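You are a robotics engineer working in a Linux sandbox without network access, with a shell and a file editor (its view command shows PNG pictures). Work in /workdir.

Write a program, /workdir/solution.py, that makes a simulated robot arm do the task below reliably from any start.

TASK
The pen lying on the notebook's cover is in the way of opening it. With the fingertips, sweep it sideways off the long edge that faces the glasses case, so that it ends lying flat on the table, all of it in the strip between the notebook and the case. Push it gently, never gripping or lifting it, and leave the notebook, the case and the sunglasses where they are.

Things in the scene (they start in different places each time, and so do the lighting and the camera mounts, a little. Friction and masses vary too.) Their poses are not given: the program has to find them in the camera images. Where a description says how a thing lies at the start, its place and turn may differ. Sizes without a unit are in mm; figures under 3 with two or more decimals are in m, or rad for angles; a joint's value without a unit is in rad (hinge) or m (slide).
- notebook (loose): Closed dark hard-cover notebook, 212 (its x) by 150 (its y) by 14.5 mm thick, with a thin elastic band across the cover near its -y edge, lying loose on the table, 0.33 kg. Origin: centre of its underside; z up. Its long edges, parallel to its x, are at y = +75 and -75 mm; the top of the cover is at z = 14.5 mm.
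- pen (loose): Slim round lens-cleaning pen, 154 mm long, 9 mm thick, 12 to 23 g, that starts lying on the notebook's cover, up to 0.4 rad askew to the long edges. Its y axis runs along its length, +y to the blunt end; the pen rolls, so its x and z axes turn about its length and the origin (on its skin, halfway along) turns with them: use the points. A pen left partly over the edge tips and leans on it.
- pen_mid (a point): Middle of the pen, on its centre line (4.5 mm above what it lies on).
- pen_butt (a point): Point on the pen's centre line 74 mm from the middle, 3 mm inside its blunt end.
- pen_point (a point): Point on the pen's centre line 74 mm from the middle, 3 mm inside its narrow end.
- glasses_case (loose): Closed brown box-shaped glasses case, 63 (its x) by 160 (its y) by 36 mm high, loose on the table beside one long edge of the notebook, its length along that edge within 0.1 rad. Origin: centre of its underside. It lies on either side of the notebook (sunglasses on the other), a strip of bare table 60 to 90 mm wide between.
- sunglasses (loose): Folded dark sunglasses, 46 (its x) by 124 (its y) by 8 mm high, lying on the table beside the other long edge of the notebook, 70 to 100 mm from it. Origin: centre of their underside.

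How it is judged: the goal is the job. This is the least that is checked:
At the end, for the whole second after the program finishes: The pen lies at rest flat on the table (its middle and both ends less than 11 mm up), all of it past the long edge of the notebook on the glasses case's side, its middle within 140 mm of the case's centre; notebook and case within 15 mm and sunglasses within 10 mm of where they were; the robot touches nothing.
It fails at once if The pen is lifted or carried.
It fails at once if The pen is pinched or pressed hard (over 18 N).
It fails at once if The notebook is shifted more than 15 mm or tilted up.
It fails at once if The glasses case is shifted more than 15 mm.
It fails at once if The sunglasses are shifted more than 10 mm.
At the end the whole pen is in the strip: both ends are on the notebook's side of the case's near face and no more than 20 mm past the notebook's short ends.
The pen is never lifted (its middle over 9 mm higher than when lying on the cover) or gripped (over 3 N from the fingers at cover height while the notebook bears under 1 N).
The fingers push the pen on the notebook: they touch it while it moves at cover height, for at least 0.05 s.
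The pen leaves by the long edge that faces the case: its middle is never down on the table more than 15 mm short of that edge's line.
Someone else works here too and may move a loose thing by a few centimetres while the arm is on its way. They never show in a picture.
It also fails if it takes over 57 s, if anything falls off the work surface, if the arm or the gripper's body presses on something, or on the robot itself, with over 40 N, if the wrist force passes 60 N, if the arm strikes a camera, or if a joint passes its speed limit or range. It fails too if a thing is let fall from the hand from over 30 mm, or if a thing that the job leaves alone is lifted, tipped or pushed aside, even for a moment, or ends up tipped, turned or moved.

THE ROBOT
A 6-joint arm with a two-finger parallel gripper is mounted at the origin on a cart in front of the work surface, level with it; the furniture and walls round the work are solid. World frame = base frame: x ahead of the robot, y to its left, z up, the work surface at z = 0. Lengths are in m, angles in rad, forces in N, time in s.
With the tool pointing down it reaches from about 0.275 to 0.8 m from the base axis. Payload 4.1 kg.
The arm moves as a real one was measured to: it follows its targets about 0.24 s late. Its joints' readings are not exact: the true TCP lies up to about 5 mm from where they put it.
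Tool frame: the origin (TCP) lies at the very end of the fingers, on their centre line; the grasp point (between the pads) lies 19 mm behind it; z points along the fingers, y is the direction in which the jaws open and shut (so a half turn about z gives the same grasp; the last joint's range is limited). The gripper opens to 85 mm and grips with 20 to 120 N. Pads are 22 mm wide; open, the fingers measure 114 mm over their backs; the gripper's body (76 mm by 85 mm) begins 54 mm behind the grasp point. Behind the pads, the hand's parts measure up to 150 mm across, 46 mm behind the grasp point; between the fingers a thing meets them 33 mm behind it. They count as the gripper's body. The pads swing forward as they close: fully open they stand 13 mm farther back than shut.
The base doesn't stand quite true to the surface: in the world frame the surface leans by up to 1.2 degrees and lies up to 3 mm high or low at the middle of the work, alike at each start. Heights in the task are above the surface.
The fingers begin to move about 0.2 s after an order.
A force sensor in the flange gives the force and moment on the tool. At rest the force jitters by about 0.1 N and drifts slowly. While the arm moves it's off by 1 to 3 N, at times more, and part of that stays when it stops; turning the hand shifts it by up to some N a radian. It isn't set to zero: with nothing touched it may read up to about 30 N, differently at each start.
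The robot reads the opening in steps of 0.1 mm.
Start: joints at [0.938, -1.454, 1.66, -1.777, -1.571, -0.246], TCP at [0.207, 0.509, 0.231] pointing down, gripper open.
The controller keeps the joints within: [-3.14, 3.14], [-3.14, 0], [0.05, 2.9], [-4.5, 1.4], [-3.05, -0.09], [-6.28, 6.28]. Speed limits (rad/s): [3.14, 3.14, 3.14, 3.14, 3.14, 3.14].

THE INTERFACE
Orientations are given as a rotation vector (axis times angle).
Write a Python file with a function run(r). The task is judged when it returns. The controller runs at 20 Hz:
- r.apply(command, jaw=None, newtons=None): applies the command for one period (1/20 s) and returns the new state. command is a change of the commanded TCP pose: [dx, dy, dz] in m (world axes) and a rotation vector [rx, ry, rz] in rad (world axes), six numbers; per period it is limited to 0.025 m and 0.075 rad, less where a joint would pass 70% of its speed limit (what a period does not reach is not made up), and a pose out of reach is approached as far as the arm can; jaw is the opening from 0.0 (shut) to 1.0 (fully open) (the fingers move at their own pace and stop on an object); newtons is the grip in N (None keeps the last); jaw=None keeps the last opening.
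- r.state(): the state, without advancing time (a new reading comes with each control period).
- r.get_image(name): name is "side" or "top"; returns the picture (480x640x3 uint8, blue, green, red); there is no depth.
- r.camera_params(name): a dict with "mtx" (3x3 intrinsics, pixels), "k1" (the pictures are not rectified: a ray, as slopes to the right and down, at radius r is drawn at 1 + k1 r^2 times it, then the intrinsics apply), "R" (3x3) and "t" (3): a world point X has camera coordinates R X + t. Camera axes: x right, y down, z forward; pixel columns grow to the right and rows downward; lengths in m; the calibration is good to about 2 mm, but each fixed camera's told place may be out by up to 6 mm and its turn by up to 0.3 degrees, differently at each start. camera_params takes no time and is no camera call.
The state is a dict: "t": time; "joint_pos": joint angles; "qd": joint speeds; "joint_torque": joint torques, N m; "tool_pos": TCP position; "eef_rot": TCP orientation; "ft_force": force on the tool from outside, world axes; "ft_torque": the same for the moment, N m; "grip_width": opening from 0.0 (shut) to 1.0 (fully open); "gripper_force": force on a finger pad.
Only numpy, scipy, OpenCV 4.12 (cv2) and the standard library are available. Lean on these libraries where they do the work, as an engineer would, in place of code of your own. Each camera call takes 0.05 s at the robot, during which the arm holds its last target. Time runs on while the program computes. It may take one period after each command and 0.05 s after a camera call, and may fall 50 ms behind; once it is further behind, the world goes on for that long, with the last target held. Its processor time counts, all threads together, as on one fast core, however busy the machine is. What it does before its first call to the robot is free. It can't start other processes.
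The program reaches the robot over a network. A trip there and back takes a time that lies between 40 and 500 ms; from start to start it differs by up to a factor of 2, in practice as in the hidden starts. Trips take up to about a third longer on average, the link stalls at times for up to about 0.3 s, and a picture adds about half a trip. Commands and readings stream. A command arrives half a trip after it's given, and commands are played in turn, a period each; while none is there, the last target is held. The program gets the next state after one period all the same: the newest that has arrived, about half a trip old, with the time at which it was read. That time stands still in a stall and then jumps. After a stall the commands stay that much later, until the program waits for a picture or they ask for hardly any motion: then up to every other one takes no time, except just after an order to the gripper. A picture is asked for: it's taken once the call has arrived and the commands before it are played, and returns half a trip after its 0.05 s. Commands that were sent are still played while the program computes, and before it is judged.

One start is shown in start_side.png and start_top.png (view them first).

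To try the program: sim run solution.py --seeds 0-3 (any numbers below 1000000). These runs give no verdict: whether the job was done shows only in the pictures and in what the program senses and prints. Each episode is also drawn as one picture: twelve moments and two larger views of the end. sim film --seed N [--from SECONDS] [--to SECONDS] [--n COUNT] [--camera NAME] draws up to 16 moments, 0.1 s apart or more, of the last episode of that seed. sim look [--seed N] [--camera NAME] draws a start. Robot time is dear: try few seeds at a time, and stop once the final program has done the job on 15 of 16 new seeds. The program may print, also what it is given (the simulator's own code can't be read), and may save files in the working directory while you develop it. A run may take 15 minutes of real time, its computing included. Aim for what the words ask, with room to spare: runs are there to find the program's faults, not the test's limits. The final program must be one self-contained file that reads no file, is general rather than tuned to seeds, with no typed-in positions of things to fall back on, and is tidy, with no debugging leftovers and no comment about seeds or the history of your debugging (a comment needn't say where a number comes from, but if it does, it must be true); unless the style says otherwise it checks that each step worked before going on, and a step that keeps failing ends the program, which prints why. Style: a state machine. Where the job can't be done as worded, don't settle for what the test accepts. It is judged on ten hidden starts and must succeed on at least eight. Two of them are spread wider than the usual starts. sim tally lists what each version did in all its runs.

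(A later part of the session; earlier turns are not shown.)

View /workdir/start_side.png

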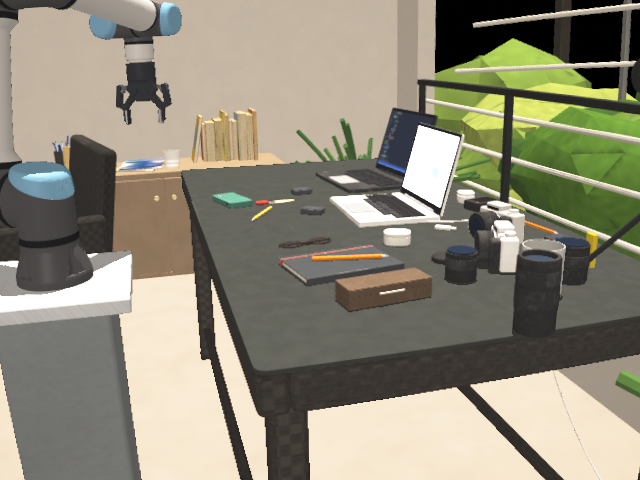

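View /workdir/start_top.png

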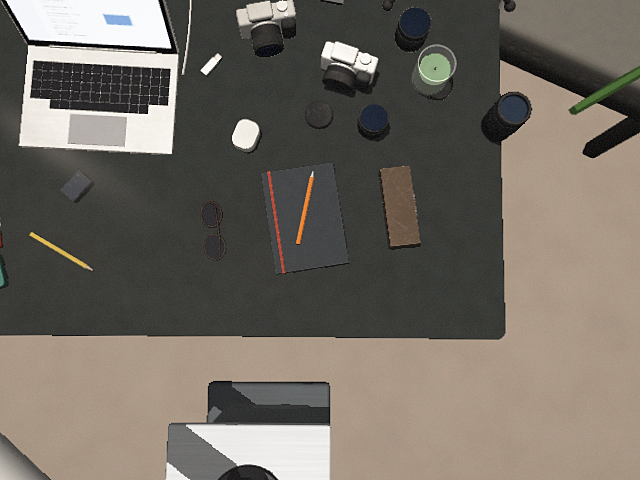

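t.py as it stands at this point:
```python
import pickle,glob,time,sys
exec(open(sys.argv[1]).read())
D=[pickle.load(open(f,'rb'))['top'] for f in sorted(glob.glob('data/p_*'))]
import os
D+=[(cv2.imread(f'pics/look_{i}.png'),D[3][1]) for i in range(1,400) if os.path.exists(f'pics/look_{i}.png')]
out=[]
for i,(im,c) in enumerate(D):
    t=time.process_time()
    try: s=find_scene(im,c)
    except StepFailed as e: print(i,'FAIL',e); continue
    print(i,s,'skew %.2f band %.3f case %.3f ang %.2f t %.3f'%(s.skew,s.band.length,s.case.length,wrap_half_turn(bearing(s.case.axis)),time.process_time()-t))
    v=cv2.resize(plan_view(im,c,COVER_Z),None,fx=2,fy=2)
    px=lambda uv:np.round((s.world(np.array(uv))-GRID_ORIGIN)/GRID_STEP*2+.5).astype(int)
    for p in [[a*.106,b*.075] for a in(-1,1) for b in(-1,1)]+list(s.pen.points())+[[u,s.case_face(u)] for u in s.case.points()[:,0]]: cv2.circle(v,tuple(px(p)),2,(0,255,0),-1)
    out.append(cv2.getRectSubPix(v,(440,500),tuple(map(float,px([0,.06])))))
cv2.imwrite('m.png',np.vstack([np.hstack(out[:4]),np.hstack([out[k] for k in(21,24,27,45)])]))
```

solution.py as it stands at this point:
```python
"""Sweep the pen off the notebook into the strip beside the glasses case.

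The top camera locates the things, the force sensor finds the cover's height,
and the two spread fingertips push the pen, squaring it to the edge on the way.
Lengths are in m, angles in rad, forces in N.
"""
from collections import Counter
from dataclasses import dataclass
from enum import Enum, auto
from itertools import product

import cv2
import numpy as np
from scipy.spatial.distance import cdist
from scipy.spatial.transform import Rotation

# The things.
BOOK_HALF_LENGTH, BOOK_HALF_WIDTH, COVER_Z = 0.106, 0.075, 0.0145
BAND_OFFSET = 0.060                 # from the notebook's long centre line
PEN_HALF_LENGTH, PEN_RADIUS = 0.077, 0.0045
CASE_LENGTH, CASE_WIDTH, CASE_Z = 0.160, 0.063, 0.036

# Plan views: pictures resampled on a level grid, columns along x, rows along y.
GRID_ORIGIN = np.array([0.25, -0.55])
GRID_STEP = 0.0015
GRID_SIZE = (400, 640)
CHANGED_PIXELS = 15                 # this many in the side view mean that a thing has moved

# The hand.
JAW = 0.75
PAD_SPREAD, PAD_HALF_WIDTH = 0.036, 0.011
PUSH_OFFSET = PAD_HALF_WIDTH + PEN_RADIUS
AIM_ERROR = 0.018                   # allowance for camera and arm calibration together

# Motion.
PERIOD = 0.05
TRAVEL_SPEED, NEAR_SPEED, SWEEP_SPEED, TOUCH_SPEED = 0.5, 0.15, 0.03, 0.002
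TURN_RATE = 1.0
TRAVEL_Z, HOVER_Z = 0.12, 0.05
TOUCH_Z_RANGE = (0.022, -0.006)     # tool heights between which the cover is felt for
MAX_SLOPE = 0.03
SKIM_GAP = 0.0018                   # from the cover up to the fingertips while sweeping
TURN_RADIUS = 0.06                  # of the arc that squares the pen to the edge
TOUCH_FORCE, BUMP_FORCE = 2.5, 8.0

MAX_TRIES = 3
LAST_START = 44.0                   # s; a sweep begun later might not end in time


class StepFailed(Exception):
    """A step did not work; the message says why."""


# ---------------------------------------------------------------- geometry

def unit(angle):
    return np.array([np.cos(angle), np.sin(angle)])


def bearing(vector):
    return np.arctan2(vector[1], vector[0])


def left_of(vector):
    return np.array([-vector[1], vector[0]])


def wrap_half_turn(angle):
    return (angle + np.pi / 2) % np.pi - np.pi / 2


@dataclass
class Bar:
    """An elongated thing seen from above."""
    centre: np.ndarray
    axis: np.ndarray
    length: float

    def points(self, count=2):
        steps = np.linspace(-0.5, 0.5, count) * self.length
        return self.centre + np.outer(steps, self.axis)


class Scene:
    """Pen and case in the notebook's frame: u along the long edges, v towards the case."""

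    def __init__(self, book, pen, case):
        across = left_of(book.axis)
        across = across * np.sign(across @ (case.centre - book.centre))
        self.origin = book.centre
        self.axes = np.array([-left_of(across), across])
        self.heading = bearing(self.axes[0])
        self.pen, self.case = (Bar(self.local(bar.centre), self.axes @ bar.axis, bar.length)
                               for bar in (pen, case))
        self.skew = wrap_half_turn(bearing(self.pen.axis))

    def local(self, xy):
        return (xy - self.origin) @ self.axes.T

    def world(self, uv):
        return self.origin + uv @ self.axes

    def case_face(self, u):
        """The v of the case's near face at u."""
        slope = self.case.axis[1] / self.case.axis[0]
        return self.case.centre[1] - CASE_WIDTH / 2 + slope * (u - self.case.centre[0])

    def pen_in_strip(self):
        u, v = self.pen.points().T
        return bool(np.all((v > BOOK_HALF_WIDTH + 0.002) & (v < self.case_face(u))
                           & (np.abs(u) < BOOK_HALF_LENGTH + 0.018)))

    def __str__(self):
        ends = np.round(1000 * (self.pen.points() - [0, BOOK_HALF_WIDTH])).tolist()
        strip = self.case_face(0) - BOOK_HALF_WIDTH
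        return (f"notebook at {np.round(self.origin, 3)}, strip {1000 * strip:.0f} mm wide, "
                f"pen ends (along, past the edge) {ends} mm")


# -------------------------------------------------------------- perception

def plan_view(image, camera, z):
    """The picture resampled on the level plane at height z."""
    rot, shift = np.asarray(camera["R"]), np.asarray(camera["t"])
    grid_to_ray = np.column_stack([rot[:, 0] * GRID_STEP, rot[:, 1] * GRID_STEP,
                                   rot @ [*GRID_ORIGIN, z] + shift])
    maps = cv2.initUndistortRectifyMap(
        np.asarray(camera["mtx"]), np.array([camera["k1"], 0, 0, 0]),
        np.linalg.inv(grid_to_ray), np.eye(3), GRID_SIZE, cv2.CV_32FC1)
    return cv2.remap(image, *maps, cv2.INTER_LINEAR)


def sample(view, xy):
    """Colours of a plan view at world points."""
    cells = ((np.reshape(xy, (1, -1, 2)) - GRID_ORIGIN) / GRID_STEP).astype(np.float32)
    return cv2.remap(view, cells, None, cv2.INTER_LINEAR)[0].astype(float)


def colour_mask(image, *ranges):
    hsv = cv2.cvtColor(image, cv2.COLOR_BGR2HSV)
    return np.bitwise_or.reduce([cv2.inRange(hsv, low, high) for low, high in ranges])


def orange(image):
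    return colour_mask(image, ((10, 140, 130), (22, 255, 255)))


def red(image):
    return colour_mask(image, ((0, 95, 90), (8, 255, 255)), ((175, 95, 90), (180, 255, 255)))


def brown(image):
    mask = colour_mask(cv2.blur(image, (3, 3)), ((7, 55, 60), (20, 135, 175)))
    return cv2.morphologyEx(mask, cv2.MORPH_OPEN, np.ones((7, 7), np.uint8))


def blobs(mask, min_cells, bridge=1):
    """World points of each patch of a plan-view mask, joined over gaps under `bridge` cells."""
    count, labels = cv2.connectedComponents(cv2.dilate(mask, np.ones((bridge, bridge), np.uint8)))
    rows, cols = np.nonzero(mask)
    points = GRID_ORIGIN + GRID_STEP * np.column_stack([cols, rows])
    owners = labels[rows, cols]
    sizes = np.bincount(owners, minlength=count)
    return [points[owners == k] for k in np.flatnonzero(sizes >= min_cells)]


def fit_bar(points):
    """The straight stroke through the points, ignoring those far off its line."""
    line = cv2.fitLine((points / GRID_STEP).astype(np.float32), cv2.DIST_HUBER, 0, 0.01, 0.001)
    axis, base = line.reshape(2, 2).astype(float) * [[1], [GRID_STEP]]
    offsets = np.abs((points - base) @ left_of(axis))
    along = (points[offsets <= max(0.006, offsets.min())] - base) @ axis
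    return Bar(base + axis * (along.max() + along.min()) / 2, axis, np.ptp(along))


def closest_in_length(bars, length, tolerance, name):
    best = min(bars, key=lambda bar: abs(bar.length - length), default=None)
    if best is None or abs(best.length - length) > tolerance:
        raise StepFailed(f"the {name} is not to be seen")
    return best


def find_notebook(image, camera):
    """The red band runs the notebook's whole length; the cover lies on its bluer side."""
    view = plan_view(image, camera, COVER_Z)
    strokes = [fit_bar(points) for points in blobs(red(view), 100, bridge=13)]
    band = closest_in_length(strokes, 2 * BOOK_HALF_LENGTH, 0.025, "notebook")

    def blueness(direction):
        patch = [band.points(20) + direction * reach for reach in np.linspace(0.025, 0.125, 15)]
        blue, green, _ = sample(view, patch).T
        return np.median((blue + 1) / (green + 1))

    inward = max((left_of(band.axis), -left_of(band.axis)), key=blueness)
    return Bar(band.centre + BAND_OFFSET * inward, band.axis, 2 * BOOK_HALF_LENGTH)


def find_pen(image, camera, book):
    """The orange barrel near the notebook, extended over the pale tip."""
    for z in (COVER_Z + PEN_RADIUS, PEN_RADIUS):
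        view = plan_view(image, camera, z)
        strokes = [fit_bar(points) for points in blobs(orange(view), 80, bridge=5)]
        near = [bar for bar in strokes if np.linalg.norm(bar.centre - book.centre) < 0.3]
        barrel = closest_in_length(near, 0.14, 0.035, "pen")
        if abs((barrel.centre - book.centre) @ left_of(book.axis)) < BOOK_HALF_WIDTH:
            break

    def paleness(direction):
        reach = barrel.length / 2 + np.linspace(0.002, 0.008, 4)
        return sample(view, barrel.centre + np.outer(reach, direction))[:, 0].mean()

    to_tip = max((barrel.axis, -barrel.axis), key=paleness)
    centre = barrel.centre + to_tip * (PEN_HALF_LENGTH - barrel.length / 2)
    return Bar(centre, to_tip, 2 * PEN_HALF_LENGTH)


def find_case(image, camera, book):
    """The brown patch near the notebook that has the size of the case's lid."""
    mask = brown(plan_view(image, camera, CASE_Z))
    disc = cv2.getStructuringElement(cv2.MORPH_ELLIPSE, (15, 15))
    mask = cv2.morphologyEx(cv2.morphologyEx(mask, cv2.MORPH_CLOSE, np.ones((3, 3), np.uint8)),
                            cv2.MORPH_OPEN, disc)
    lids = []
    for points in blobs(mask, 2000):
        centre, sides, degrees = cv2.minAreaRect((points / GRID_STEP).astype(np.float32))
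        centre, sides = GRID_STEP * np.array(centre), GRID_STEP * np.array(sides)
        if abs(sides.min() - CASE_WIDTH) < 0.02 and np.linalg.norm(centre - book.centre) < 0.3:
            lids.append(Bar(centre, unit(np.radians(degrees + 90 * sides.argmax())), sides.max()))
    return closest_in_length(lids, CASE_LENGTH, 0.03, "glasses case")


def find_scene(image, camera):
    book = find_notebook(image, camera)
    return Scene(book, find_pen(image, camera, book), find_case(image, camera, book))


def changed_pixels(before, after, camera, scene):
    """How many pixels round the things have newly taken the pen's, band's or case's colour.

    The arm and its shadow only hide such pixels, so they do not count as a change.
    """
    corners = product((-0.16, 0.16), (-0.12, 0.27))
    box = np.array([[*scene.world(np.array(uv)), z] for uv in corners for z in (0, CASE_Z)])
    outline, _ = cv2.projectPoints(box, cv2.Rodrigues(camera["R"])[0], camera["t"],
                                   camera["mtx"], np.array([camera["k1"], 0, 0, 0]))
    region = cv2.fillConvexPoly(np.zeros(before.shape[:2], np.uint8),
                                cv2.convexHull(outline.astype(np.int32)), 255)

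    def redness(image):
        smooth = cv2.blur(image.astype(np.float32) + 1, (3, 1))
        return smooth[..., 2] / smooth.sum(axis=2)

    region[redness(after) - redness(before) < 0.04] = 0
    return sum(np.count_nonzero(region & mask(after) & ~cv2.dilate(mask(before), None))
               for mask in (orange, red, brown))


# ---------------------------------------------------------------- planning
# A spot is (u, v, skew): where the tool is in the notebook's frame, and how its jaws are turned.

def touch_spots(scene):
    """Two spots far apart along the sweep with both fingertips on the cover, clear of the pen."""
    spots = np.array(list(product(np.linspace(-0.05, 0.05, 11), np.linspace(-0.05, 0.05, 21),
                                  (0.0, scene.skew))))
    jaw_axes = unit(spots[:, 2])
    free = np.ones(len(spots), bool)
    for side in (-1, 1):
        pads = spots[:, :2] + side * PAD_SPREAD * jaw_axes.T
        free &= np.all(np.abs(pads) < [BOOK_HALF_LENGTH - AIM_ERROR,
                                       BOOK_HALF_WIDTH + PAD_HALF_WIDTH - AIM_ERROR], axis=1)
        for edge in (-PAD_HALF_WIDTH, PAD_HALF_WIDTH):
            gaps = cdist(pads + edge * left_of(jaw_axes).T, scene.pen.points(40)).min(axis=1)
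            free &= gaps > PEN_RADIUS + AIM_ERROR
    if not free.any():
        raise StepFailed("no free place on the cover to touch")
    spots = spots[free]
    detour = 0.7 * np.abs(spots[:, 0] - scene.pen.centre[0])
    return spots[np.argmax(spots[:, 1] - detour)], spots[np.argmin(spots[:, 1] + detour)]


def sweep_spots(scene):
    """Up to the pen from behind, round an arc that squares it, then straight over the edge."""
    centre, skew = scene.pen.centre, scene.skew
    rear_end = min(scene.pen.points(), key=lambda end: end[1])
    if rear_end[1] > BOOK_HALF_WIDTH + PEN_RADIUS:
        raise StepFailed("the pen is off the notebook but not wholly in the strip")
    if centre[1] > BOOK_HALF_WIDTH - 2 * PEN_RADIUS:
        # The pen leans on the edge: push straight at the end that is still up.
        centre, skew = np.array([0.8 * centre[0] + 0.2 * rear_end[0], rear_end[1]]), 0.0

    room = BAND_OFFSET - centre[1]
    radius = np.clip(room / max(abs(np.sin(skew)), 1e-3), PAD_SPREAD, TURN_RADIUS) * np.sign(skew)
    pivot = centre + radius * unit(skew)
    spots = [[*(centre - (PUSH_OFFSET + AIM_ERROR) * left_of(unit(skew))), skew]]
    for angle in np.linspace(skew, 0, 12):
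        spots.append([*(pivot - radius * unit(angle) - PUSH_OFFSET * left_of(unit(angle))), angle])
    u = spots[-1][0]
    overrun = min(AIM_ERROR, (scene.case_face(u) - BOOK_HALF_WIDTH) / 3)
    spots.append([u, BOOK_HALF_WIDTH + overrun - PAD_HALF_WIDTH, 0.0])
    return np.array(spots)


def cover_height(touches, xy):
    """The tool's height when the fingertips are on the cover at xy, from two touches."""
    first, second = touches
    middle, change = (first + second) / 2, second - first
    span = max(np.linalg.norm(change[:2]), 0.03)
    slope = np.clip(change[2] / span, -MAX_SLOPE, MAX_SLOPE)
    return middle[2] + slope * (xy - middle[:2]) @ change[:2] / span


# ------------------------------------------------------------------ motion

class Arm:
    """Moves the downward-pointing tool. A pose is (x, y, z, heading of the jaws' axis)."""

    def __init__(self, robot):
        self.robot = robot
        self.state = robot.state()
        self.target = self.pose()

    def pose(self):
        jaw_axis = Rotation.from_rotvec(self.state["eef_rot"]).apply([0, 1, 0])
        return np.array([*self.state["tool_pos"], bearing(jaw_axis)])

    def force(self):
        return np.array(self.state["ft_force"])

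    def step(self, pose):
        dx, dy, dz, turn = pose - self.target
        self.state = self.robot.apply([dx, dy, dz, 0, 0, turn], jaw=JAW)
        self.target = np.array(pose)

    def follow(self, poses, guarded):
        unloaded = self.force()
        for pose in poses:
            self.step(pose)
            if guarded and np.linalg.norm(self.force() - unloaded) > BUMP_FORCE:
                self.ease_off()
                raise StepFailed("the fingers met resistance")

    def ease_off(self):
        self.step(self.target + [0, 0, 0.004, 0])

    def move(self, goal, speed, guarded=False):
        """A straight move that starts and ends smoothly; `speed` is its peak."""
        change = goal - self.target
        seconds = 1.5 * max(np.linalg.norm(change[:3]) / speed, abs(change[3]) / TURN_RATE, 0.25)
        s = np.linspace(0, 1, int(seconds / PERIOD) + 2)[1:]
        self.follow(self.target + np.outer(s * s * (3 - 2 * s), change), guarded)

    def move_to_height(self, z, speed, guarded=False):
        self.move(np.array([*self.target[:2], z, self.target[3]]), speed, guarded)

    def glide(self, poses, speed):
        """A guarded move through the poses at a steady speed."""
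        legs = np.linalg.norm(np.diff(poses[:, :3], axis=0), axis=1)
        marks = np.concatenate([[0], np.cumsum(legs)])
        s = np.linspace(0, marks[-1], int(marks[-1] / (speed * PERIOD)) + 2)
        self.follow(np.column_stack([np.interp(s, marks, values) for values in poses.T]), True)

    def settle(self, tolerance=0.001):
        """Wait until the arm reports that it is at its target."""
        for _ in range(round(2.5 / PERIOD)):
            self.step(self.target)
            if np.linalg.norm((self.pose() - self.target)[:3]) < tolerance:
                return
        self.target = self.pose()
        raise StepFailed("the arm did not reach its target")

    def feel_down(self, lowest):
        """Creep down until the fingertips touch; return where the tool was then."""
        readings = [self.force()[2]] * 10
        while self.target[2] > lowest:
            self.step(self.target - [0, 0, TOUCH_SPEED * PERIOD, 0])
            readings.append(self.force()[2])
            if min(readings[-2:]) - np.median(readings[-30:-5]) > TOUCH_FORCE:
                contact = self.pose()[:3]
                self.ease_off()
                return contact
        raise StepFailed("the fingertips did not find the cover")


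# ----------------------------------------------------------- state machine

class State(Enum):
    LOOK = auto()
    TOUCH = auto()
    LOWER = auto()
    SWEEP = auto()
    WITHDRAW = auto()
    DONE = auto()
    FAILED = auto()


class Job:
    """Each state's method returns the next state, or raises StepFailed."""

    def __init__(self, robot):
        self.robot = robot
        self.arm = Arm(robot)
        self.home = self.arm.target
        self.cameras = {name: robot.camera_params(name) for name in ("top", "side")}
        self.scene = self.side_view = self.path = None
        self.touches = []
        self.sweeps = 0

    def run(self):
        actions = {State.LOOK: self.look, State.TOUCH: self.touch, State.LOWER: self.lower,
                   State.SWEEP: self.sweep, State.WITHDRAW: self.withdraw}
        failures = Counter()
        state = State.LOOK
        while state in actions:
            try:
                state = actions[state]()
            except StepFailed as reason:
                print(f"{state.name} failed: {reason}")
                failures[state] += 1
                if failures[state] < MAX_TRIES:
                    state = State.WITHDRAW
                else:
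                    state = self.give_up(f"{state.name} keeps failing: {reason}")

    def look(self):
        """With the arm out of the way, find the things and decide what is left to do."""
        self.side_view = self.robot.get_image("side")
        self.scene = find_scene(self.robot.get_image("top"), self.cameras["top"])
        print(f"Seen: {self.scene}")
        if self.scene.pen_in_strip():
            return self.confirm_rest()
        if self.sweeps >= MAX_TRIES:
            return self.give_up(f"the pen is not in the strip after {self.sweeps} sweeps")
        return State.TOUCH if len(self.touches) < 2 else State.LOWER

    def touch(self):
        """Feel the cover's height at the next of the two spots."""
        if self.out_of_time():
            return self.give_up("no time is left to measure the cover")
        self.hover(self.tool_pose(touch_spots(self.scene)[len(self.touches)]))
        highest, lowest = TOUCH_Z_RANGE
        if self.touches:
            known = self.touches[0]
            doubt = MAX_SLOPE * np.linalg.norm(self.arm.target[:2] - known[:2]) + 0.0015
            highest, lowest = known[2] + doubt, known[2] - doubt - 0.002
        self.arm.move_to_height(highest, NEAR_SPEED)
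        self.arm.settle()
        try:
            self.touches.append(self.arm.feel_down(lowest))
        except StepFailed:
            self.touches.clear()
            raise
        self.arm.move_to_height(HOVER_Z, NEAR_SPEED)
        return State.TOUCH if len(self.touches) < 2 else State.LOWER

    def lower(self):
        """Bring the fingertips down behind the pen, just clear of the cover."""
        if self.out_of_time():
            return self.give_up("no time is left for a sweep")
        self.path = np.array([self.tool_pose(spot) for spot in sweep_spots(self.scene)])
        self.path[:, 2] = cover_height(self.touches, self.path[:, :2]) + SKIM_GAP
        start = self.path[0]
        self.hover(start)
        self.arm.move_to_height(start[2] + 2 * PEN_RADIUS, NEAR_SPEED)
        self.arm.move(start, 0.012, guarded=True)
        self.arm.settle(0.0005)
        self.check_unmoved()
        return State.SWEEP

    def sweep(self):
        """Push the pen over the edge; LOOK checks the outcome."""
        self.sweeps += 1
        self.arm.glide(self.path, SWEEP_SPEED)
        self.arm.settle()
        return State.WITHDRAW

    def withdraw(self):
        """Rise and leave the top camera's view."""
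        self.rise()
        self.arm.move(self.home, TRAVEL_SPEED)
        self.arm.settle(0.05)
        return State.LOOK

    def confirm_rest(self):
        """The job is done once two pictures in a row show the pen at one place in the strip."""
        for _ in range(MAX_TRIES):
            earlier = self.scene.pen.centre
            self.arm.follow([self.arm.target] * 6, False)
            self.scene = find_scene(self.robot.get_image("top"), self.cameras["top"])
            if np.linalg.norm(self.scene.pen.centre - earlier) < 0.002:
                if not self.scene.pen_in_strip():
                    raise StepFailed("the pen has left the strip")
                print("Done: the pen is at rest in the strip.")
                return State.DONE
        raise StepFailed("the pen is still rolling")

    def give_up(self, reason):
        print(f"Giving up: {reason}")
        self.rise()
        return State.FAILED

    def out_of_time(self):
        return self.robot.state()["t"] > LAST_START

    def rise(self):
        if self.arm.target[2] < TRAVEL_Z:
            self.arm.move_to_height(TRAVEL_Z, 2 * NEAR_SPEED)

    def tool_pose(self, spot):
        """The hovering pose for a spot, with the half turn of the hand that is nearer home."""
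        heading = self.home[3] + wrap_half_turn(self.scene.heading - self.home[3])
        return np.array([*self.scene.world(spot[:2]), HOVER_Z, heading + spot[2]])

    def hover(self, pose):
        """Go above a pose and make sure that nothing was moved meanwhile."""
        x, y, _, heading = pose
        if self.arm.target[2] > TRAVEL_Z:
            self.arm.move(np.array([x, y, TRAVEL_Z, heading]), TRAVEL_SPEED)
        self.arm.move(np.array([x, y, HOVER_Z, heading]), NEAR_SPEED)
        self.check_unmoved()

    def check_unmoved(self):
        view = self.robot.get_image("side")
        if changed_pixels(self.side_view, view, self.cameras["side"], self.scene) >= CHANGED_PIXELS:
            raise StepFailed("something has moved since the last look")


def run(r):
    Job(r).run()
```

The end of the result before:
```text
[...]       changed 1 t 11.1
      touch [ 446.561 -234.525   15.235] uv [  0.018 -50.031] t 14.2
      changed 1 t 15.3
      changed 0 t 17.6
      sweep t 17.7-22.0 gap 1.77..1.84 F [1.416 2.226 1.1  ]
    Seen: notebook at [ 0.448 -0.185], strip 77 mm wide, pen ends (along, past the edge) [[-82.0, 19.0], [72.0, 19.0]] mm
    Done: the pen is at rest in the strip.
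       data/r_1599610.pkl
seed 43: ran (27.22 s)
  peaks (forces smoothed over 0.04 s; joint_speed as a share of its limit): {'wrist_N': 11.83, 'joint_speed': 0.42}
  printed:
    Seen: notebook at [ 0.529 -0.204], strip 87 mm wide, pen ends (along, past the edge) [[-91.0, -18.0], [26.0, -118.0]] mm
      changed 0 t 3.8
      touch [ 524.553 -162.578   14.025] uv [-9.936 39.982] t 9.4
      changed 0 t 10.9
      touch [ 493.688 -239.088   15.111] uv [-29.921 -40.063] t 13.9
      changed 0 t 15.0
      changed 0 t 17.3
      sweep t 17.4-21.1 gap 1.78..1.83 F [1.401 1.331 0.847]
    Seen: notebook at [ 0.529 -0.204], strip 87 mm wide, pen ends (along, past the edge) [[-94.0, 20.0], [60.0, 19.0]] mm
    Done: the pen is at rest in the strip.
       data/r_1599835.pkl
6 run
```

```bash
cd /workdir; python3 - <<'E'
s=open('solution.py').read()
s=s.replace('''    return np.array(spots)

''','''    return steer_to_middle(np.array(spots))


def steer_to_middle(spots):
    """Slant a sweep so that the pads' friction draws the pen towards the middle of the edge."""
    travel = path_marks(spots[:, :2])
    pushed = np.maximum(travel - travel[1], 0)
    slant = np.clip(-spots[-1, 0] / pushed[-1], -MAX_SLANT, MAX_SLANT)
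    # Half the shift is made in advance, so the fingers straddle the pen even if it slips.
    shifts = slant * np.diff(pushed, prepend=pushed[-1] / 2)
    offsets = np.cumsum(shifts * unit(spots[:, 2]), axis=1).T
    return np.column_stack([spots[:, :2] + offsets, spots[:, 2]])

''')
s=s.replace('''@dataclass
class Bar''','''def path_marks(points):
    """The distance along a polyline at each of its points."""
    return np.concatenate([[0], np.cumsum(np.linalg.norm(np.diff(points, axis=0), axis=1))])


@dataclass
class Bar''')
s=s.replace('''        legs = np.linalg.norm(np.diff(poses[:, :3], axis=0), axis=1)
        marks = np.concatenate([[0], np.cumsum(legs)])
''','''        marks = path_marks(poses[:, :3])
''')
s=s.replace("TOUCH_FORCE, BUMP","MAX_SLANT = 0.3                     # shift along the pen per length pushed\nTOUCH_FORCE, BUMP",1)
s=s.replace("(0.022, -0.006)","(0.023, -0.004)")
s=s.replace('''    def __str__(self):''','''    def shift_from(self, earlier):
        """How far the notebook or the case has moved since an earlier look."""
        now, then = (np.array([s.origin, s.world(s.case.centre)]) for s in (self, earlier))
        return np.linalg.norm(now - then, axis=1).max()

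    def __str__(self):''')
s=s.replace('''        self.sweeps = 0
''','''        self.swept_scenes = []
''').replace("        self.sweeps += 1\n","        self.swept_scenes.append(self.scene)\n")
s=s.replace('''        if self.scene.pen_in_strip():
            return self.confirm_rest()
        if self.sweeps >= MAX_TRIES:
            return self.give_up(f"the pen is not in the strip after {self.sweeps} sweeps")
''','''        if self.swept_scenes:
            shift = self.scene.shift_from(self.swept_scenes[-1])
            print(f"Notebook and case are within {1000 * shift:.1f} mm of where they were.")
        if self.scene.pen_in_strip():
            return State.CONFIRM
        if len(self.swept_scenes) >= MAX_TRIES:
            return self.give_up(f"the pen is not in the strip after {MAX_TRIES} sweeps")
''')
s=s.replace("    DONE = auto()","    CONFIRM = auto()\n    DONE = auto()").replace("State.WITHDRAW: self.withdraw}","State.WITHDRAW: self.withdraw,\n                   State.CONFIRM: self.confirm}").replace("def confirm_rest","def confirm")
open('solution.py','w').write(s)
E
cat solution.py trace.py > dev.py; sim run dev.py --seeds 34,37,36 | grep -v drawn
```

```text
seed 34: ran (30.3 s)
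  peaks (forces smoothed over 0.04 s; joint_speed as a share of its limit): {'wrist_N': 14.94, 'joint_speed': 0.5}
  printed:
    Seen: notebook at [ 0.512 -0.09 ], strip 89 mm wide, pen ends (along, past the edge) [[78.0, -136.0], [-35.0, -31.0]] mm
      changed 0 t 3.9
      touch [ 502.352 -133.304   13.619] uv [19.941 40.049] t 10.3
      changed 0 t 11.9
      touch [501.685 -50.841  12.646] uv [ -0.06  -39.955] t 16.0
      changed 0 t 17.2
      changed 0 t 19.5
      sweep t 19.6-24.0 gap 1.78..1.81 F [1.138 1.433 1.023]
    Seen: notebook at [ 0.512 -0.09 ], strip 89 mm wide, pen ends (along, past the edge) [[87.0, 20.0], [-67.0, 20.0]] mm
    Notebook and case are within 0.5 mm of where they were.
    Done: the pen is at rest in the strip.
       data/r_1621367.pkl
seed 37: ran (28.57 s)
  peaks (forces smoothed over 0.04 s; joint_speed as a share of its limit): {'wrist_N': 12.43, 'joint_speed': 0.54}
  printed:
    Seen: notebook at [ 0.556 -0.174], strip 89 mm wide, pen ends (along, past the edge) [[-84.0, -128.0], [37.0, -33.0]] mm
      changed 0 t 3.7
      touch [ 543.487 -125.922   13.453] uv [-19.953  44.979] t 10.1
      changed 0 t 11.8
      touch [ 538.756 -216.361   14.552] uv [ -9.951 -45.03 ] t 14.9
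      changed 0 t 16.1
      changed 0 t 18.2
      sweep t 18.3-22.6 gap 1.76..1.84 F [2.096 1.611 0.819]
    Seen: notebook at [ 0.556 -0.174], strip 90 mm wide, pen ends (along, past the edge) [[-87.0, 20.0], [67.0, 20.0]] mm
    Notebook and case are within 0.2 mm of where they were.
    Done: the pen is at rest in the strip.
       data/r_1621202.pkl
seed 36: ran (29.58 s)
  peaks (forces smoothed over 0.04 s; joint_speed as a share of its limit): {'wrist_N': 22.6, 'joint_speed': 0.58}
  printed:
    Seen: notebook at [0.506 0.001], strip 71 mm wide, pen ends (along, past the edge) [[46.0, -51.0], [-82.0, -135.0]] mm
      changed 0 t 3.2
      touch [467.018  38.705  11.935] uv [-19.961  49.957] t 10.4
      changed 0 t 12.2
      touch [533.413 -35.564  12.551] uv [ 10.03  -45.042] t 15.8
      changed 0 t 16.9
      changed 0 t 19.1
      sweep t 19.2-23.8 gap 1.78..1.84 F [1.262 1.765 1.23 ]
    Seen: notebook at [0.506 0.001], strip 71 mm wide, pen ends (along, past the edge) [[71.0, 16.0], [-83.0, 17.0]] mm
    Notebook and case are within 0.3 mm of where they were.
    Done: the pen is at rest in the strip.
       data/r_1621390.pkl
3 run
```

```bash
cd /workdir; cat > t2.py <<'E'
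import pickle,glob
from solution import *
for f in sorted(glob.glob('data/r_*')):
    LOG,IM,C=pickle.load(open(f,'rb')); ref=IM[0][2]; s=find_scene(IM[1][2],C['top']); c=C['side']
    pr=lambda xy:cv2.projectPoints(np.array([[*xy,.02]]),cv2.Rodrigues(c['R'])[0],c['t'],c['mtx'],np.array([c['k1'],0,0,0]))[0].ravel()
    res=[]
    for mk,b in((orange,s.pen),(brown,s.case),(red,s.pen)):
        m=cv2.dilate(mk(ref),None); bg=ref.copy(); bg[m>0]=np.median(ref[250:320,280:420].reshape(-1,3),0); o=[]
        for a in np.arange(8)*np.pi/4:
            d=np.round(pr(s.world(b.centre+.02*unit(a)))-pr(s.world(b.centre))).astype(int)[::-1]
            im=np.where(np.roll(m,d,(0,1))[...,None]>0,np.roll(ref,d,(0,1)),bg)
            o.append(int(changed_pixels(im,IM[2][2],c,s)))
        res.append(sorted(o)[:3])
    print(res)
E
python3 t2.py
cat solution.py trace.py > inj.py; cat >> inj.py <<'E'
_low=Job.lower; _sw=Job.sweep; first=[1,1]
def low(s):
    if first[0]:   # shift the pen ~20 mm without telling the program
        first[0]=0; _low(s); p=s.path[0].copy(); q=p.copy()
        q[:2]+=.038*left_of(unit(s.scene.skew))@s.scene.axes
        s.arm.glide(np.array([p,q]),.03); s.arm.move((p+q)/2,.1); s.arm.move_to_height(HOVER_Z,.15)
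    return _low(s)
def sw(s):
    if first[1]:   # skewed, short sweep
        first[1]=0; u=s.scene.local(s.path[-1,:2])[0]
        e=np.array([s.tool_pose(np.array([u-.008,.03,.45])),s.tool_pose(np.array([u-.01,.068,.45]))]); e[:,2]=cover_height(s.touches,e[:,:2])+SKIM_GAP
        s.path=np.vstack([s.path[:-1],e])
    return _sw(s)
E
(cat inj.py; echo "Job.lower=low") > inj1.py; (cat inj.py; echo "Job.sweep=sw") > inj2.py
sim run inj1.py --seeds 4; sim run inj2.py --seeds 1
```

```text
[[18, 22, 89], [34, 80, 113], [32, 34, 35]]
[[36, 40, 147], [139, 186, 195], [30, 32, 164]]
[[23, 24, 72], [106, 120, 159], [19, 25, 59]]
[[39, 40, 56], [308, 323, 330], [18, 25, 158]]
[[15, 17, 79], [15, 16, 22], [30, 32, 120]]
[[25, 28, 97], [21, 55, 100], [34, 38, 143]]
[[47, 52, 174], [37, 45, 53], [31, 34, 192]]
[[30, 40, 100], [150, 194, 217], [27, 32, 118]]
[[47, 53, 61], [105, 132, 158], [22, 30, 120]]
[[25, 35, 93], [77, 82, 101], [35, 40, 90]]
[[29, 33, 115], [91, 117, 139], [5, 24, 73]]
[[30, 40, 100], [150, 194, 217], [27, 32, 118]]
[[12, 22, 67], [8, 24, 60], [24, 29, 83]]
seed 4: ran (43.45 s)
  peaks (forces smoothed over 0.04 s; joint_speed as a share of its limit): {'wrist_N': 16.41, 'joint_speed': 0.5}
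  printed:
    Seen: notebook at [ 0.505 -0.141], strip 77 mm wide, pen ends (along, past the edge) [[-56.0, -109.0], [80.0, -37.0]] mm
      changed 1 t 4.3
      touch [526.541 -95.156  13.139] uv [10.039 49.993] t 11.0
      changed 0 t 13.0
      touch [ 501.932 -192.096   14.378] uv [ 10.05  -50.021] t 16.4
      changed 0 t 17.7
      changed 0 t 20.2
      sweep t 20.3-21.6 gap 1.80..2.06 F [0.911 1.264 0.755]
      changed 219 t 23.4
    LOWER failed: something has moved since the last look
    Seen: notebook at [ 0.505 -0.141], strip 78 mm wide, pen ends (along, past the edge) [[-66.0, -89.0], [70.0, -16.0]] mm
      changed 0 t 30.7
      changed 0 t 33.3
      sweep t 33.4-36.5 gap 1.80..1.83 F [1.335 1.468 1.342]
    Seen: notebook at [ 0.505 -0.141], strip 77 mm wide, pen ends (along, past the edge) [[-81.0, 18.0], [73.0, 17.0]] mm
    Notebook and case are within 0.0 mm of where they were.
    Done: the pen is at rest in the strip.
       data/r_1629246.pkl
seed 4 drawn, picture: /workdir/pics/film_19_4.png
1 run
seed 1: ran (43.39 s)
  peaks (forces smoothed over 0.04 s; joint_speed as a share of its limit): {'wrist_N': 16.54, 'joint_speed': 0.59}
  printed:
    Seen: notebook at [0.508 0.016], strip 69 mm wide, pen ends (along, past the edge) [[71.0, -98.0], [-82.0, -117.0]] mm
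      changed 0 t 3.9
      touch [545.796 -18.405  12.221] uv [-10.03   50.038] t 11.0
      changed 0 t 12.3
      touch [518.881  17.653  11.981] uv [-10.014   5.042] t 15.5
      changed 0 t 17.2
      changed 0 t 19.6
      sweep t 19.7-24.2 gap 1.78..1.82 F [1.549 2.692 1.164]
    Seen: notebook at [0.508 0.016], strip 69 mm wide, pen ends (along, past the edge) [[52.0, 33.0], [-86.0, -35.0]] mm
    Notebook and case are within 0.1 mm of where they were.
      changed 0 t 31.7
      changed 0 t 34.2
      sweep t 34.2-36.9 gap 1.78..1.81 F [0.905 1.345 0.807]
    Seen: notebook at [0.508 0.016], strip 69 mm wide, pen ends (along, past the edge) [[61.0, 18.0], [-93.0, 19.0]] mm
    Notebook and case are within 0.1 mm of where they were.
    Done: the pen is at rest in the strip.
       data/r_1633464.pkl
seed 1 drawn, picture: /workdir/pics/film_20_1.png
1 run
```

```bash
cd /workdir; python3 - <<'E'
s=open('solution.py').read()
s=s.replace("CHANGED_PIXELS = 15 ","CHANGED_PIXELS = 8  ").replace("LAST_START = 44.0","LAST_START = 38.0")
s=s.replace("MAX_TRIES = 3\n","MAX_TRIES = 3\nMAX_SHIFT = 0.015                   # of the notebook or the case\n")
s=s.replace('''mm of where they were.")
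''','''mm of where they were.")
            if shift > MAX_SHIFT:
                return self.give_up("the notebook or the case moved during the sweep")
''')
open('solution.py','w').write(s)
E
sed -n '1,50p;225,310p' solution.py; sim run solution.py --seeds 1000-1007
```

```text
"""Sweep the pen off the notebook into the strip beside the glasses case.

The top camera locates the things, the force sensor finds the cover's height,
and the two spread fingertips push the pen, squaring it to the edge on the way.
Lengths are in m, angles in rad, forces in N.
"""
from collections import Counter
from dataclasses import dataclass
from enum import Enum, auto
from itertools import product

import cv2
import numpy as np
from scipy.spatial.distance import cdist
from scipy.spatial.transform import Rotation

# The things.
BOOK_HALF_LENGTH, BOOK_HALF_WIDTH, COVER_Z = 0.106, 0.075, 0.0145
BAND_OFFSET = 0.060                 # from the notebook's long centre line
PEN_HALF_LENGTH, PEN_RADIUS = 0.077, 0.0045
CASE_LENGTH, CASE_WIDTH, CASE_Z = 0.160, 0.063, 0.036

# Plan views: pictures resampled on a level grid, columns along x, rows along y.
GRID_ORIGIN = np.array([0.25, -0.55])
GRID_STEP = 0.0015
GRID_SIZE = (400, 640)
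CHANGED_PIXELS = 8                  # this many in the side view mean that a thing has moved

# The hand.
JAW = 0.75
PAD_SPREAD, PAD_HALF_WIDTH = 0.036, 0.011
PUSH_OFFSET = PAD_HALF_WIDTH + PEN_RADIUS
AIM_ERROR = 0.018                   # allowance for camera and arm calibration together

# Motion.
PERIOD = 0.05
TRAVEL_SPEED, NEAR_SPEED, SWEEP_SPEED, TOUCH_SPEED = 0.5, 0.15, 0.03, 0.002
TURN_RATE = 1.0
TRAVEL_Z, HOVER_Z = 0.12, 0.05
TOUCH_Z_RANGE = (0.023, -0.004)     # tool heights between which the cover is felt for
MAX_SLOPE = 0.03
SKIM_GAP = 0.0018                   # from the cover up to the fingertips while sweeping
TURN_RADIUS = 0.06                  # of the arc that squares the pen to the edge
MAX_SLANT = 0.3                     # shift along the pen per length pushed
TOUCH_FORCE, BUMP_FORCE = 2.5, 8.0

MAX_TRIES = 3
MAX_SHIFT = 0.015                   # of the notebook or the case
LAST_START = 38.0                   # s; a sweep begun later might not end in time

    centre = barrel.centre + to_tip * (PEN_HALF_LENGTH - barrel.length / 2)
    return Bar(centre, to_tip, 2 * PEN_HALF_LENGTH)


def find_case(image, camera, book):
    """The brown patch near the notebook that has the size of the case's lid."""
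    mask = brown(plan_view(image, camera, CASE_Z))
    disc = cv2.getStructuringElement(cv2.MORPH_ELLIPSE, (15, 15))
    mask = cv2.morphologyEx(cv2.morphologyEx(mask, cv2.MORPH_CLOSE, np.ones((3, 3), np.uint8)),
                            cv2.MORPH_OPEN, disc)
    lids = []
    for points in blobs(mask, 2000):
        centre, sides, degrees = cv2.minAreaRect((points / GRID_STEP).astype(np.float32))
        centre, sides = GRID_STEP * np.array(centre), GRID_STEP * np.array(sides)
        if abs(sides.min() - CASE_WIDTH) < 0.02 and np.linalg.norm(centre - book.centre) < 0.3:
            lids.append(Bar(centre, unit(np.radians(degrees + 90 * sides.argmax())), sides.max()))
    return closest_in_length(lids, CASE_LENGTH, 0.03, "glasses case")


def find_scene(image, camera):
    book = find_notebook(image, camera)
    return Scene(book, find_pen(image, camera, book), find_case(image, camera, book))


def changed_pixels(before, after, camera, scene):
    """How many pixels round the things have newly taken the pen's, band's or case's colour.

    The arm and its shadow only hide such pixels, so they do not count as a change.
    """
    corners = product((-0.16, 0.16), (-0.12, 0.27))
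    box = np.array([[*scene.world(np.array(uv)), z] for uv in corners for z in (0, CASE_Z)])
    outline, _ = cv2.projectPoints(box, cv2.Rodrigues(camera["R"])[0], camera["t"],
                                   camera["mtx"], np.array([camera["k1"], 0, 0, 0]))
    region = cv2.fillConvexPoly(np.zeros(before.shape[:2], np.uint8),
                                cv2.convexHull(outline.astype(np.int32)), 255)

    def redness(image):
        smooth = cv2.blur(image.astype(np.float32) + 1, (3, 1))
        return smooth[..., 2] / smooth.sum(axis=2)

    region[redness(after) - redness(before) < 0.04] = 0
    return sum(np.count_nonzero(region & mask(after) & ~cv2.dilate(mask(before), None))
               for mask in (orange, red, brown))


# ---------------------------------------------------------------- planning
# A spot is (u, v, skew): where the tool is in the notebook's frame, and how its jaws are turned.

def touch_spots(scene):
    """Two spots far apart along the sweep with both fingertips on the cover, clear of the pen."""
    spots = np.array(list(product(np.linspace(-0.05, 0.05, 11), np.linspace(-0.05, 0.05, 21),
                                  (0.0, scene.skew))))
    jaw_axes = unit(spots[:, 2])
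    free = np.ones(len(spots), bool)
    for side in (-1, 1):
        pads = spots[:, :2] + side * PAD_SPREAD * jaw_axes.T
        free &= np.all(np.abs(pads) < [BOOK_HALF_LENGTH - AIM_ERROR,
                                       BOOK_HALF_WIDTH + PAD_HALF_WIDTH - AIM_ERROR], axis=1)
        for edge in (-PAD_HALF_WIDTH, PAD_HALF_WIDTH):
            gaps = cdist(pads + edge * left_of(jaw_axes).T, scene.pen.points(40)).min(axis=1)
            free &= gaps > PEN_RADIUS + AIM_ERROR
    if not free.any():
        raise StepFailed("no free place on the cover to touch")
    spots = spots[free]
    detour = 0.7 * np.abs(spots[:, 0] - scene.pen.centre[0])
    return spots[np.argmax(spots[:, 1] - detour)], spots[np.argmin(spots[:, 1] + detour)]


def sweep_spots(scene):
    """Up to the pen from behind, round an arc that squares it, then straight over the edge."""
    centre, skew = scene.pen.centre, scene.skew
    rear_end = min(scene.pen.points(), key=lambda end: end[1])
    if rear_end[1] > BOOK_HALF_WIDTH + PEN_RADIUS:
        raise StepFailed("the pen is off the notebook but not wholly in the strip")
    if centre[1] > BOOK_HALF_WIDTH - 2 * PEN_RADIUS:
        # The pen leans on the edge: push straight at the end that is still up.
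        centre, skew = np.array([0.8 * centre[0] + 0.2 * rear_end[0], rear_end[1]]), 0.0

    room = BAND_OFFSET - centre[1]
    radius = np.clip(room / max(abs(np.sin(skew)), 1e-3), PAD_SPREAD, TURN_RADIUS) * np.sign(skew)
    pivot = centre + radius * unit(skew)
    spots = [[*(centre - (PUSH_OFFSET + AIM_ERROR) * left_of(unit(skew))), skew]]
    for angle in np.linspace(skew, 0, 12):
        spots.append([*(pivot - radius * unit(angle) - PUSH_OFFSET * left_of(unit(angle))), angle])
    u = spots[-1][0]
    overrun = min(AIM_ERROR, (scene.case_face(u) - BOOK_HALF_WIDTH) / 3)
seed 1000: ran (44.4 s)
  peaks (forces smoothed over 0.04 s; joint_speed as a share of its limit): {'wrist_N': 15.1, 'joint_speed': 0.49}
  printed:
    Seen: notebook at [ 0.548 -0.044], strip 85 mm wide, pen ends (along, past the edge) [[-61.0, -64.0], [86.0, -110.0]] mm
    TOUCH failed: something has moved since the last look
    Seen: notebook at [ 0.548 -0.044], strip 85 mm wide, pen ends (along, past the edge) [[-61.0, -64.0], [85.0, -110.0]] mm
    LOWER failed: something has moved since the last look
    Seen: notebook at [ 0.548 -0.044], strip 85 mm wide, pen ends (along, past the edge) [[-61.0, -64.0], [86.0, -110.0]] mm
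    LOWER failed: something has moved since the last look
    Seen: notebook at [ 0.548 -0.044], strip 85 mm wide, pen ends (along, past the edge) [[-61.0, -64.0], [86.0, -110.0]] mm
    LOWER failed: something has moved since the last look
    Giving up: LOWER keeps failing: something has moved since the last look
seed 1001: ran (20.31 s)
  peaks (forces smoothed over 0.04 s; joint_speed as a share of its limit): {'wrist_N': 2.14, 'joint_speed': 0.45}
  printed:
    Seen: notebook at [ 0.458 -0.278], strip 88 mm wide, pen ends (along, past the edge) [[-83.0, -112.0], [71.0, -107.0]] mm
    TOUCH failed: something has moved since the last look
    Seen: notebook at [ 0.458 -0.278], strip 88 mm wide, pen ends (along, past the edge) [[-83.0, -112.0], [71.0, -107.0]] mm
    TOUCH failed: something has moved since the last look
    Seen: notebook at [ 0.458 -0.278], strip 88 mm wide, pen ends (along, past the edge) [[-83.0, -112.0], [71.0, -107.0]] mm
    TOUCH failed: something has moved since the last look
    Giving up: TOUCH keeps failing: something has moved since the last look
seed 1002: ran (29.97 s)
  peaks (forces smoothed over 0.04 s; joint_speed as a share of its limit): {'wrist_N': 13.76, 'joint_speed': 0.51}
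  printed:
    Seen: notebook at [ 0.472 -0.232], strip 76 mm wide, pen ends (along, past the edge) [[93.0, -95.0], [-40.0, -19.0]] mm
    Seen: notebook at [ 0.472 -0.232], strip 76 mm wide, pen ends (along, past the edge) [[87.0, 20.0], [-67.0, 20.0]] mm
    Notebook and case are within 0.3 mm of where they were.
    Done: the pen is at rest in the strip.
seed 1003: ran (31.47 s)
  peaks (forces smoothed over 0.04 s; joint_speed as a share of its limit): {'wrist_N': 17.81, 'joint_speed': 0.54}
  printed:
    Seen: notebook at [ 0.5   -0.154], strip 75 mm wide, pen ends (along, past the edge) [[69.0, -77.0], [-84.0, -89.0]] mm
    Seen: notebook at [ 0.5   -0.154], strip 75 mm wide, pen ends (along, past the edge) [[76.0, 20.0], [-78.0, 20.0]] mm
    Notebook and case are within 0.1 mm of where they were.
    Done: the pen is at rest in the strip.
seed 1004: ran (30.22 s)
  peaks (forces smoothed over 0.04 s; joint_speed as a share of its limit): {'wrist_N': 15.13, 'joint_speed': 0.45}
  printed:
    Seen: notebook at [ 0.544 -0.099], strip 82 mm wide, pen ends (along, past the edge) [[-69.0, -115.0], [84.0, -93.0]] mm
    Seen: notebook at [ 0.544 -0.099], strip 82 mm wide, pen ends (along, past the edge) [[-76.0, 17.0], [78.0, 18.0]] mm
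    Notebook and case are within 0.1 mm of where they were.
    Done: the pen is at rest in the strip.
seed 1005: ran (30.57 s)
  peaks (forces smoothed over 0.04 s; joint_speed as a share of its limit): {'wrist_N': 14.72, 'joint_speed': 0.5}
  printed:
    Seen: notebook at [ 0.506 -0.055], strip 82 mm wide, pen ends (along, past the edge) [[-95.0, -112.0], [59.0, -116.0]] mm
    Seen: notebook at [ 0.506 -0.055], strip 82 mm wide, pen ends (along, past the edge) [[-81.0, 21.0], [73.0, 20.0]] mm
    Notebook and case are within 0.1 mm of where they were.
    Done: the pen is at rest in the strip.
seed 1006: ran (29.96 s)
  peaks (forces smoothed over 0.04 s; joint_speed as a share of its limit): {'wrist_N': 14.23, 'joint_speed': 0.39}
  printed:
    Seen: notebook at [ 0.563 -0.023], strip 78 mm wide, pen ends (along, past the edge) [[-57.0, -44.0], [66.0, -136.0]] mm
    Seen: notebook at [ 0.564 -0.023], strip 78 mm wide, pen ends (along, past the edge) [[-75.0, 18.0], [79.0, 19.0]] mm
    Notebook and case are within 0.7 mm of where they were.
    Done: the pen is at rest in the strip.
seed 1007: ran (31.47 s)
  peaks (forces smoothed over 0.04 s; joint_speed as a share of its limit): {'wrist_N': 26.79, 'joint_speed': 0.63}
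  printed:
    Seen: notebook at [ 0.505 -0.097], strip 70 mm wide, pen ends (along, past the edge) [[31.0, -30.0], [-84.0, -132.0]] mm
    Seen: notebook at [ 0.505 -0.097], strip 70 mm wide, pen ends (along, past the edge) [[62.0, 17.0], [-92.0, 18.0]] mm
    Notebook and case are within 0.3 mm of where they were.
    Done: the pen is at rest in the strip.
seed 1000 drawn, picture: /workdir/pics/film_28_1000.png
seed 1001 drawn, picture: /workdir/pics/film_28_1001.png
seed 1002 drawn, picture: /workdir/pics/film_28_1002.png
seed 1003 drawn, picture: /workdir/pics/film_28_1003.png
seed 1004 drawn, picture: /workdir/pics/film_28_1004.png
seed 1005 drawn, picture: /workdir/pics/film_28_1005.png
seed 1006 drawn, picture: /workdir/pics/film_28_1006.png
seed 1007 drawn, picture: /workdir/pics/film_28_1007.png
8 run
```

```bash
cd /workdir; mkdir -p data/old; mv data/r_* data/old; (cat solution.py trace.py; echo "MAX_TRIES=1") > dev.py; sim run dev.py --seeds 1000-1001 | grep -E "changed|pkl"
cat > t3.py <<'E'
import pickle,glob
from solution import *
rows=[]
for f in sorted(glob.glob('data/r_*')):
    LOG,IM,C=pickle.load(open(f,'rb')); b=IM[0][2]; a=[i for n,t,i in IM if n=='side'][-1]
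    def rd(i):
        s=cv2.blur(i.astype(np.float32)+1,(3,1)); return s[...,2]/s.sum(2)
    o=a//2
    for mk,c in((orange,(0,255,255)),(red,(255,0,255)),(brown,(0,255,0))):
        o[((mk(a)&~cv2.dilate(mk(b),None))>0)&(rd(a)-rd(b)>=.04)]=c
    rows.append(np.hstack([cv2.resize(i[170:370,190:500],None,fx=2,fy=2,interpolation=0) for i in(b,a,o)]))
cv2.imwrite('m.png',np.vstack(rows))
E
python3 t3.py
```

View /workdir/m.png

```text
      changed 0 t 3.7
      changed 11 t 12.1
       data/r_1663942.pkl
      changed 22 t 4.1
       data/r_1663352.pkl
```

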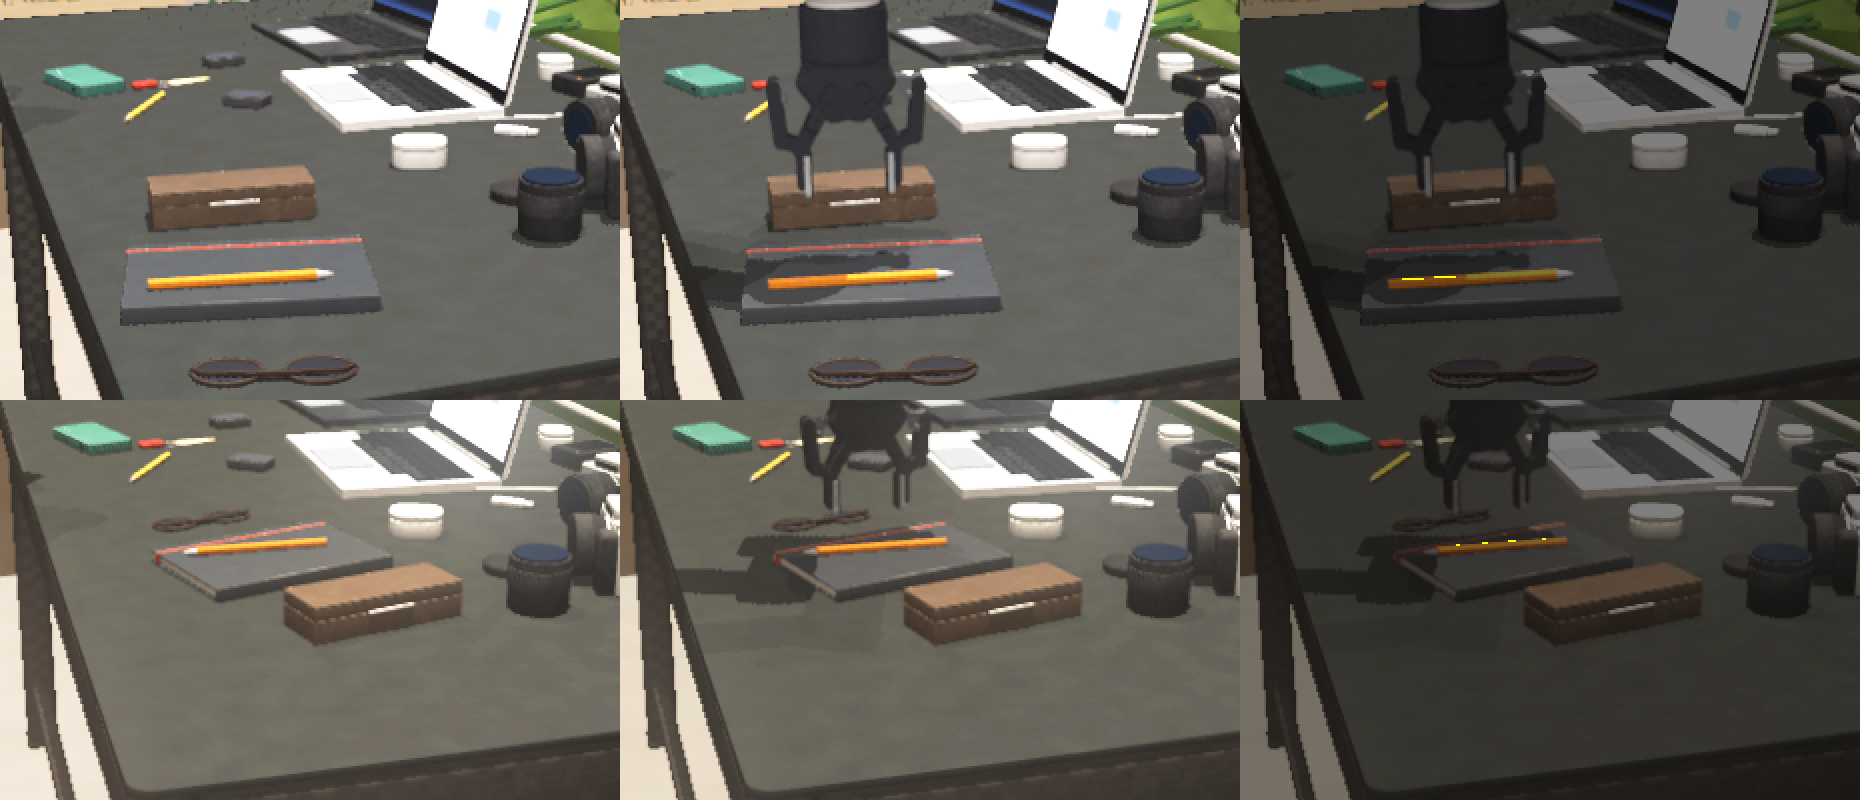

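```bash
cd /workdir; python3 - <<'E'
s=open('solution.py').read()
def rep(a,b):
    global s
    assert a in s,a
    s=s.replace(a,b)
rep('''def orange(image):
    return colour_mask(image, ((10, 140, 130), (22, 255, 255)))''','''def orange(image):
    """The pen's colour, which turns yellow where it is overexposed."""
    return colour_mask(image, ((10, 140, 110), (31, 255, 255)))''')
rep('''        near = [bar for bar in strokes if np.linalg.norm(bar.centre - book.centre) < 0.3]
        barrel = closest_in_length(near, 0.14, 0.035, "pen")
''','''        barrel = min((bar for bar in strokes if abs(bar.length - BARREL_LENGTH) < 0.035),
                     key=distance, default=None)
        if barrel is None or distance(barrel) > 0.25:
            raise StepFailed("the pen is not to be seen")
''')
rep('''    """The orange barrel near the notebook, extended over the pale tip."""
''','''    """The orange barrel nearest the notebook, extended over the pale tip."""
    def distance(bar):
        return np.linalg.norm(bar.centre - book.centre)

''')
rep("PEN_HALF_LENGTH, PEN_RADIUS = 0.077, 0.0045","PEN_HALF_LENGTH, PEN_RADIUS, BARREL_LENGTH = 0.077, 0.0045, 0.140")
rep("    The arm and its shadow only hide such pixels, so they do not count as a change.","    Only those that were nearly grey before count, which rules out the arm's shadow.")
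rep('''    region[redness(after) - redness(before) < 0.04] = 0
    return sum(np.count_nonzero(region & mask(after) & ~cv2.dilate(mask(before), None))
               for mask in (orange, red, brown))
''','''    def warmth(image):
        return cv2.subtract(image[..., 2], image[..., 0])

    region[redness(after) - redness(before) < 0.04] = 0
    region[warmth(after) / 2 < cv2.dilate(warmth(before), None)] = 0
    return np.count_nonzero(region & (orange(after) | red(after) | brown(after)))
''')
rep('''    def __str__(self):''','''    def matches(self, earlier):
        """Whether the notebook, the case and the pen all lie as they did."""
        pen_shift = cdist(self.pen.points(), earlier.pen.points()).min(axis=1).max()
        return max(self.shift_from(earlier), pen_shift) < 0.003

    def __str__(self):''')
rep('''        self.swept_scenes = []
''','''        self.swept_scenes = []
        self.change, self.change_limit = 0, CHANGED_PIXELS
''')
rep('''        self.scene = find_scene(self.robot.get_image("top"), self.cameras["top"])
        print(f"Seen: {self.scene}")
''','''        scene = find_scene(self.robot.get_image("top"), self.cameras["top"])
        print(f"Seen: {scene}")
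        if self.change >= self.change_limit and scene.matches(self.scene):
            # The side view gave a false alarm: from now on it takes a larger change.
            self.change_limit += 2 * self.change
        self.scene, self.change = scene, 0
''')
rep('''        if changed_pixels(self.side_view, view, self.cameras["side"], self.scene) >= CHANGED_PIXELS:
''','''        self.change = changed_pixels(self.side_view, view, self.cameras["side"], self.scene)
        if self.change >= self.change_limit:
''')
open('solution.py','w').write(s)
E
mv data/old/* data/
sed -i "s/    print(res)/    print(res,'unmoved:',[int(changed_pixels(ref,i,c,s)) for n,t,i in IM[2:6] if n=='side'])/" t2.py; python3 t2.py
for s in $(seq 48 127); do sim look --seed $s --camera top >/dev/null; done
sed -i 's/band %.3f //; s/s.band.length,//' t.py; python3 t.py solution.py > o.txt; wc -l o.txt; grep FAIL o.txt; grep -o "strip [0-9-]*" o.txt | sort -k2 -n | sed -n '1,3p;$p'; grep -o "ang [0-9.-]*" o.txt | sort -k2 -n | sed -n '1p;$p';  grep -o "case [0-9.-]*" o.txt | sort -k2 -n | sed -n '1p;$p'; grep -o "skew [0-9.-]*" o.txt | sort -k2 -n | sed -n '1p;$p'
```

```text
[[14, 25, 83], [0, 32, 66], [25, 27, 30]] unmoved: [0, 0, 0, 0]
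[[38, 40, 129], [84, 126, 152], [29, 30, 160]] unmoved: [0, 0, 0, 0]
[[23, 23, 48], [70, 108, 132], [18, 24, 37]] unmoved: [0, 0, 0, 0]
[[31, 40, 44], [260, 283, 304], [18, 25, 143]] unmoved: [0, 0, 0, 0]
[[14, 16, 97], [4, 11, 25], [30, 32, 99]] unmoved: [0, 0, 0, 0]
[[24, 28, 85], [40, 41, 78], [33, 35, 140]] unmoved: [0, 0, 0, 0]
[[47, 51, 174], [25, 38, 49], [31, 32, 186]] unmoved: [0, 0, 0, 0]
[[32, 39, 93], [117, 132, 181], [26, 32, 96]] unmoved: [0, 0, 0, 0]
[[47, 48, 51], [54, 112, 112], [20, 26, 101]] unmoved: [0, 0, 0, 0]
[[29, 35, 100], [43, 55, 61], [13, 28, 71]] unmoved: [0, 0, 0, 0]
[[29, 30, 121], [57, 85, 91], [4, 19, 56]] unmoved: [0, 0, 0, 0]
[[32, 39, 93], [117, 132, 181], [26, 32, 96]] unmoved: [0, 0, 0, 0]
[[8, 11, 61], [9, 32, 64], [22, 29, 69]] unmoved: [0, 0, 0, 0]
[[25, 32, 60], [47, 61, 72], [23, 23, 122]] unmoved: [0, 0, 0, 0]
[[23, 23, 48], [70, 108, 132], [18, 24, 37]] unmoved: [0, 0, 0, 0]
[[54, 63, 219], [60, 142, 147], [15, 18, 198]] unmoved: [0]
[[22, 29, 30], [0, 14, 29], [11, 17, 76]] unmoved: [0, 0]
132 o.txt
82 FAIL the glasses case is not to be seen
strip 64
strip 65
strip 65
strip 91
ang -0.10
ang 0.09
case 
case 0.163
skew -0.75
skew 0.92
```

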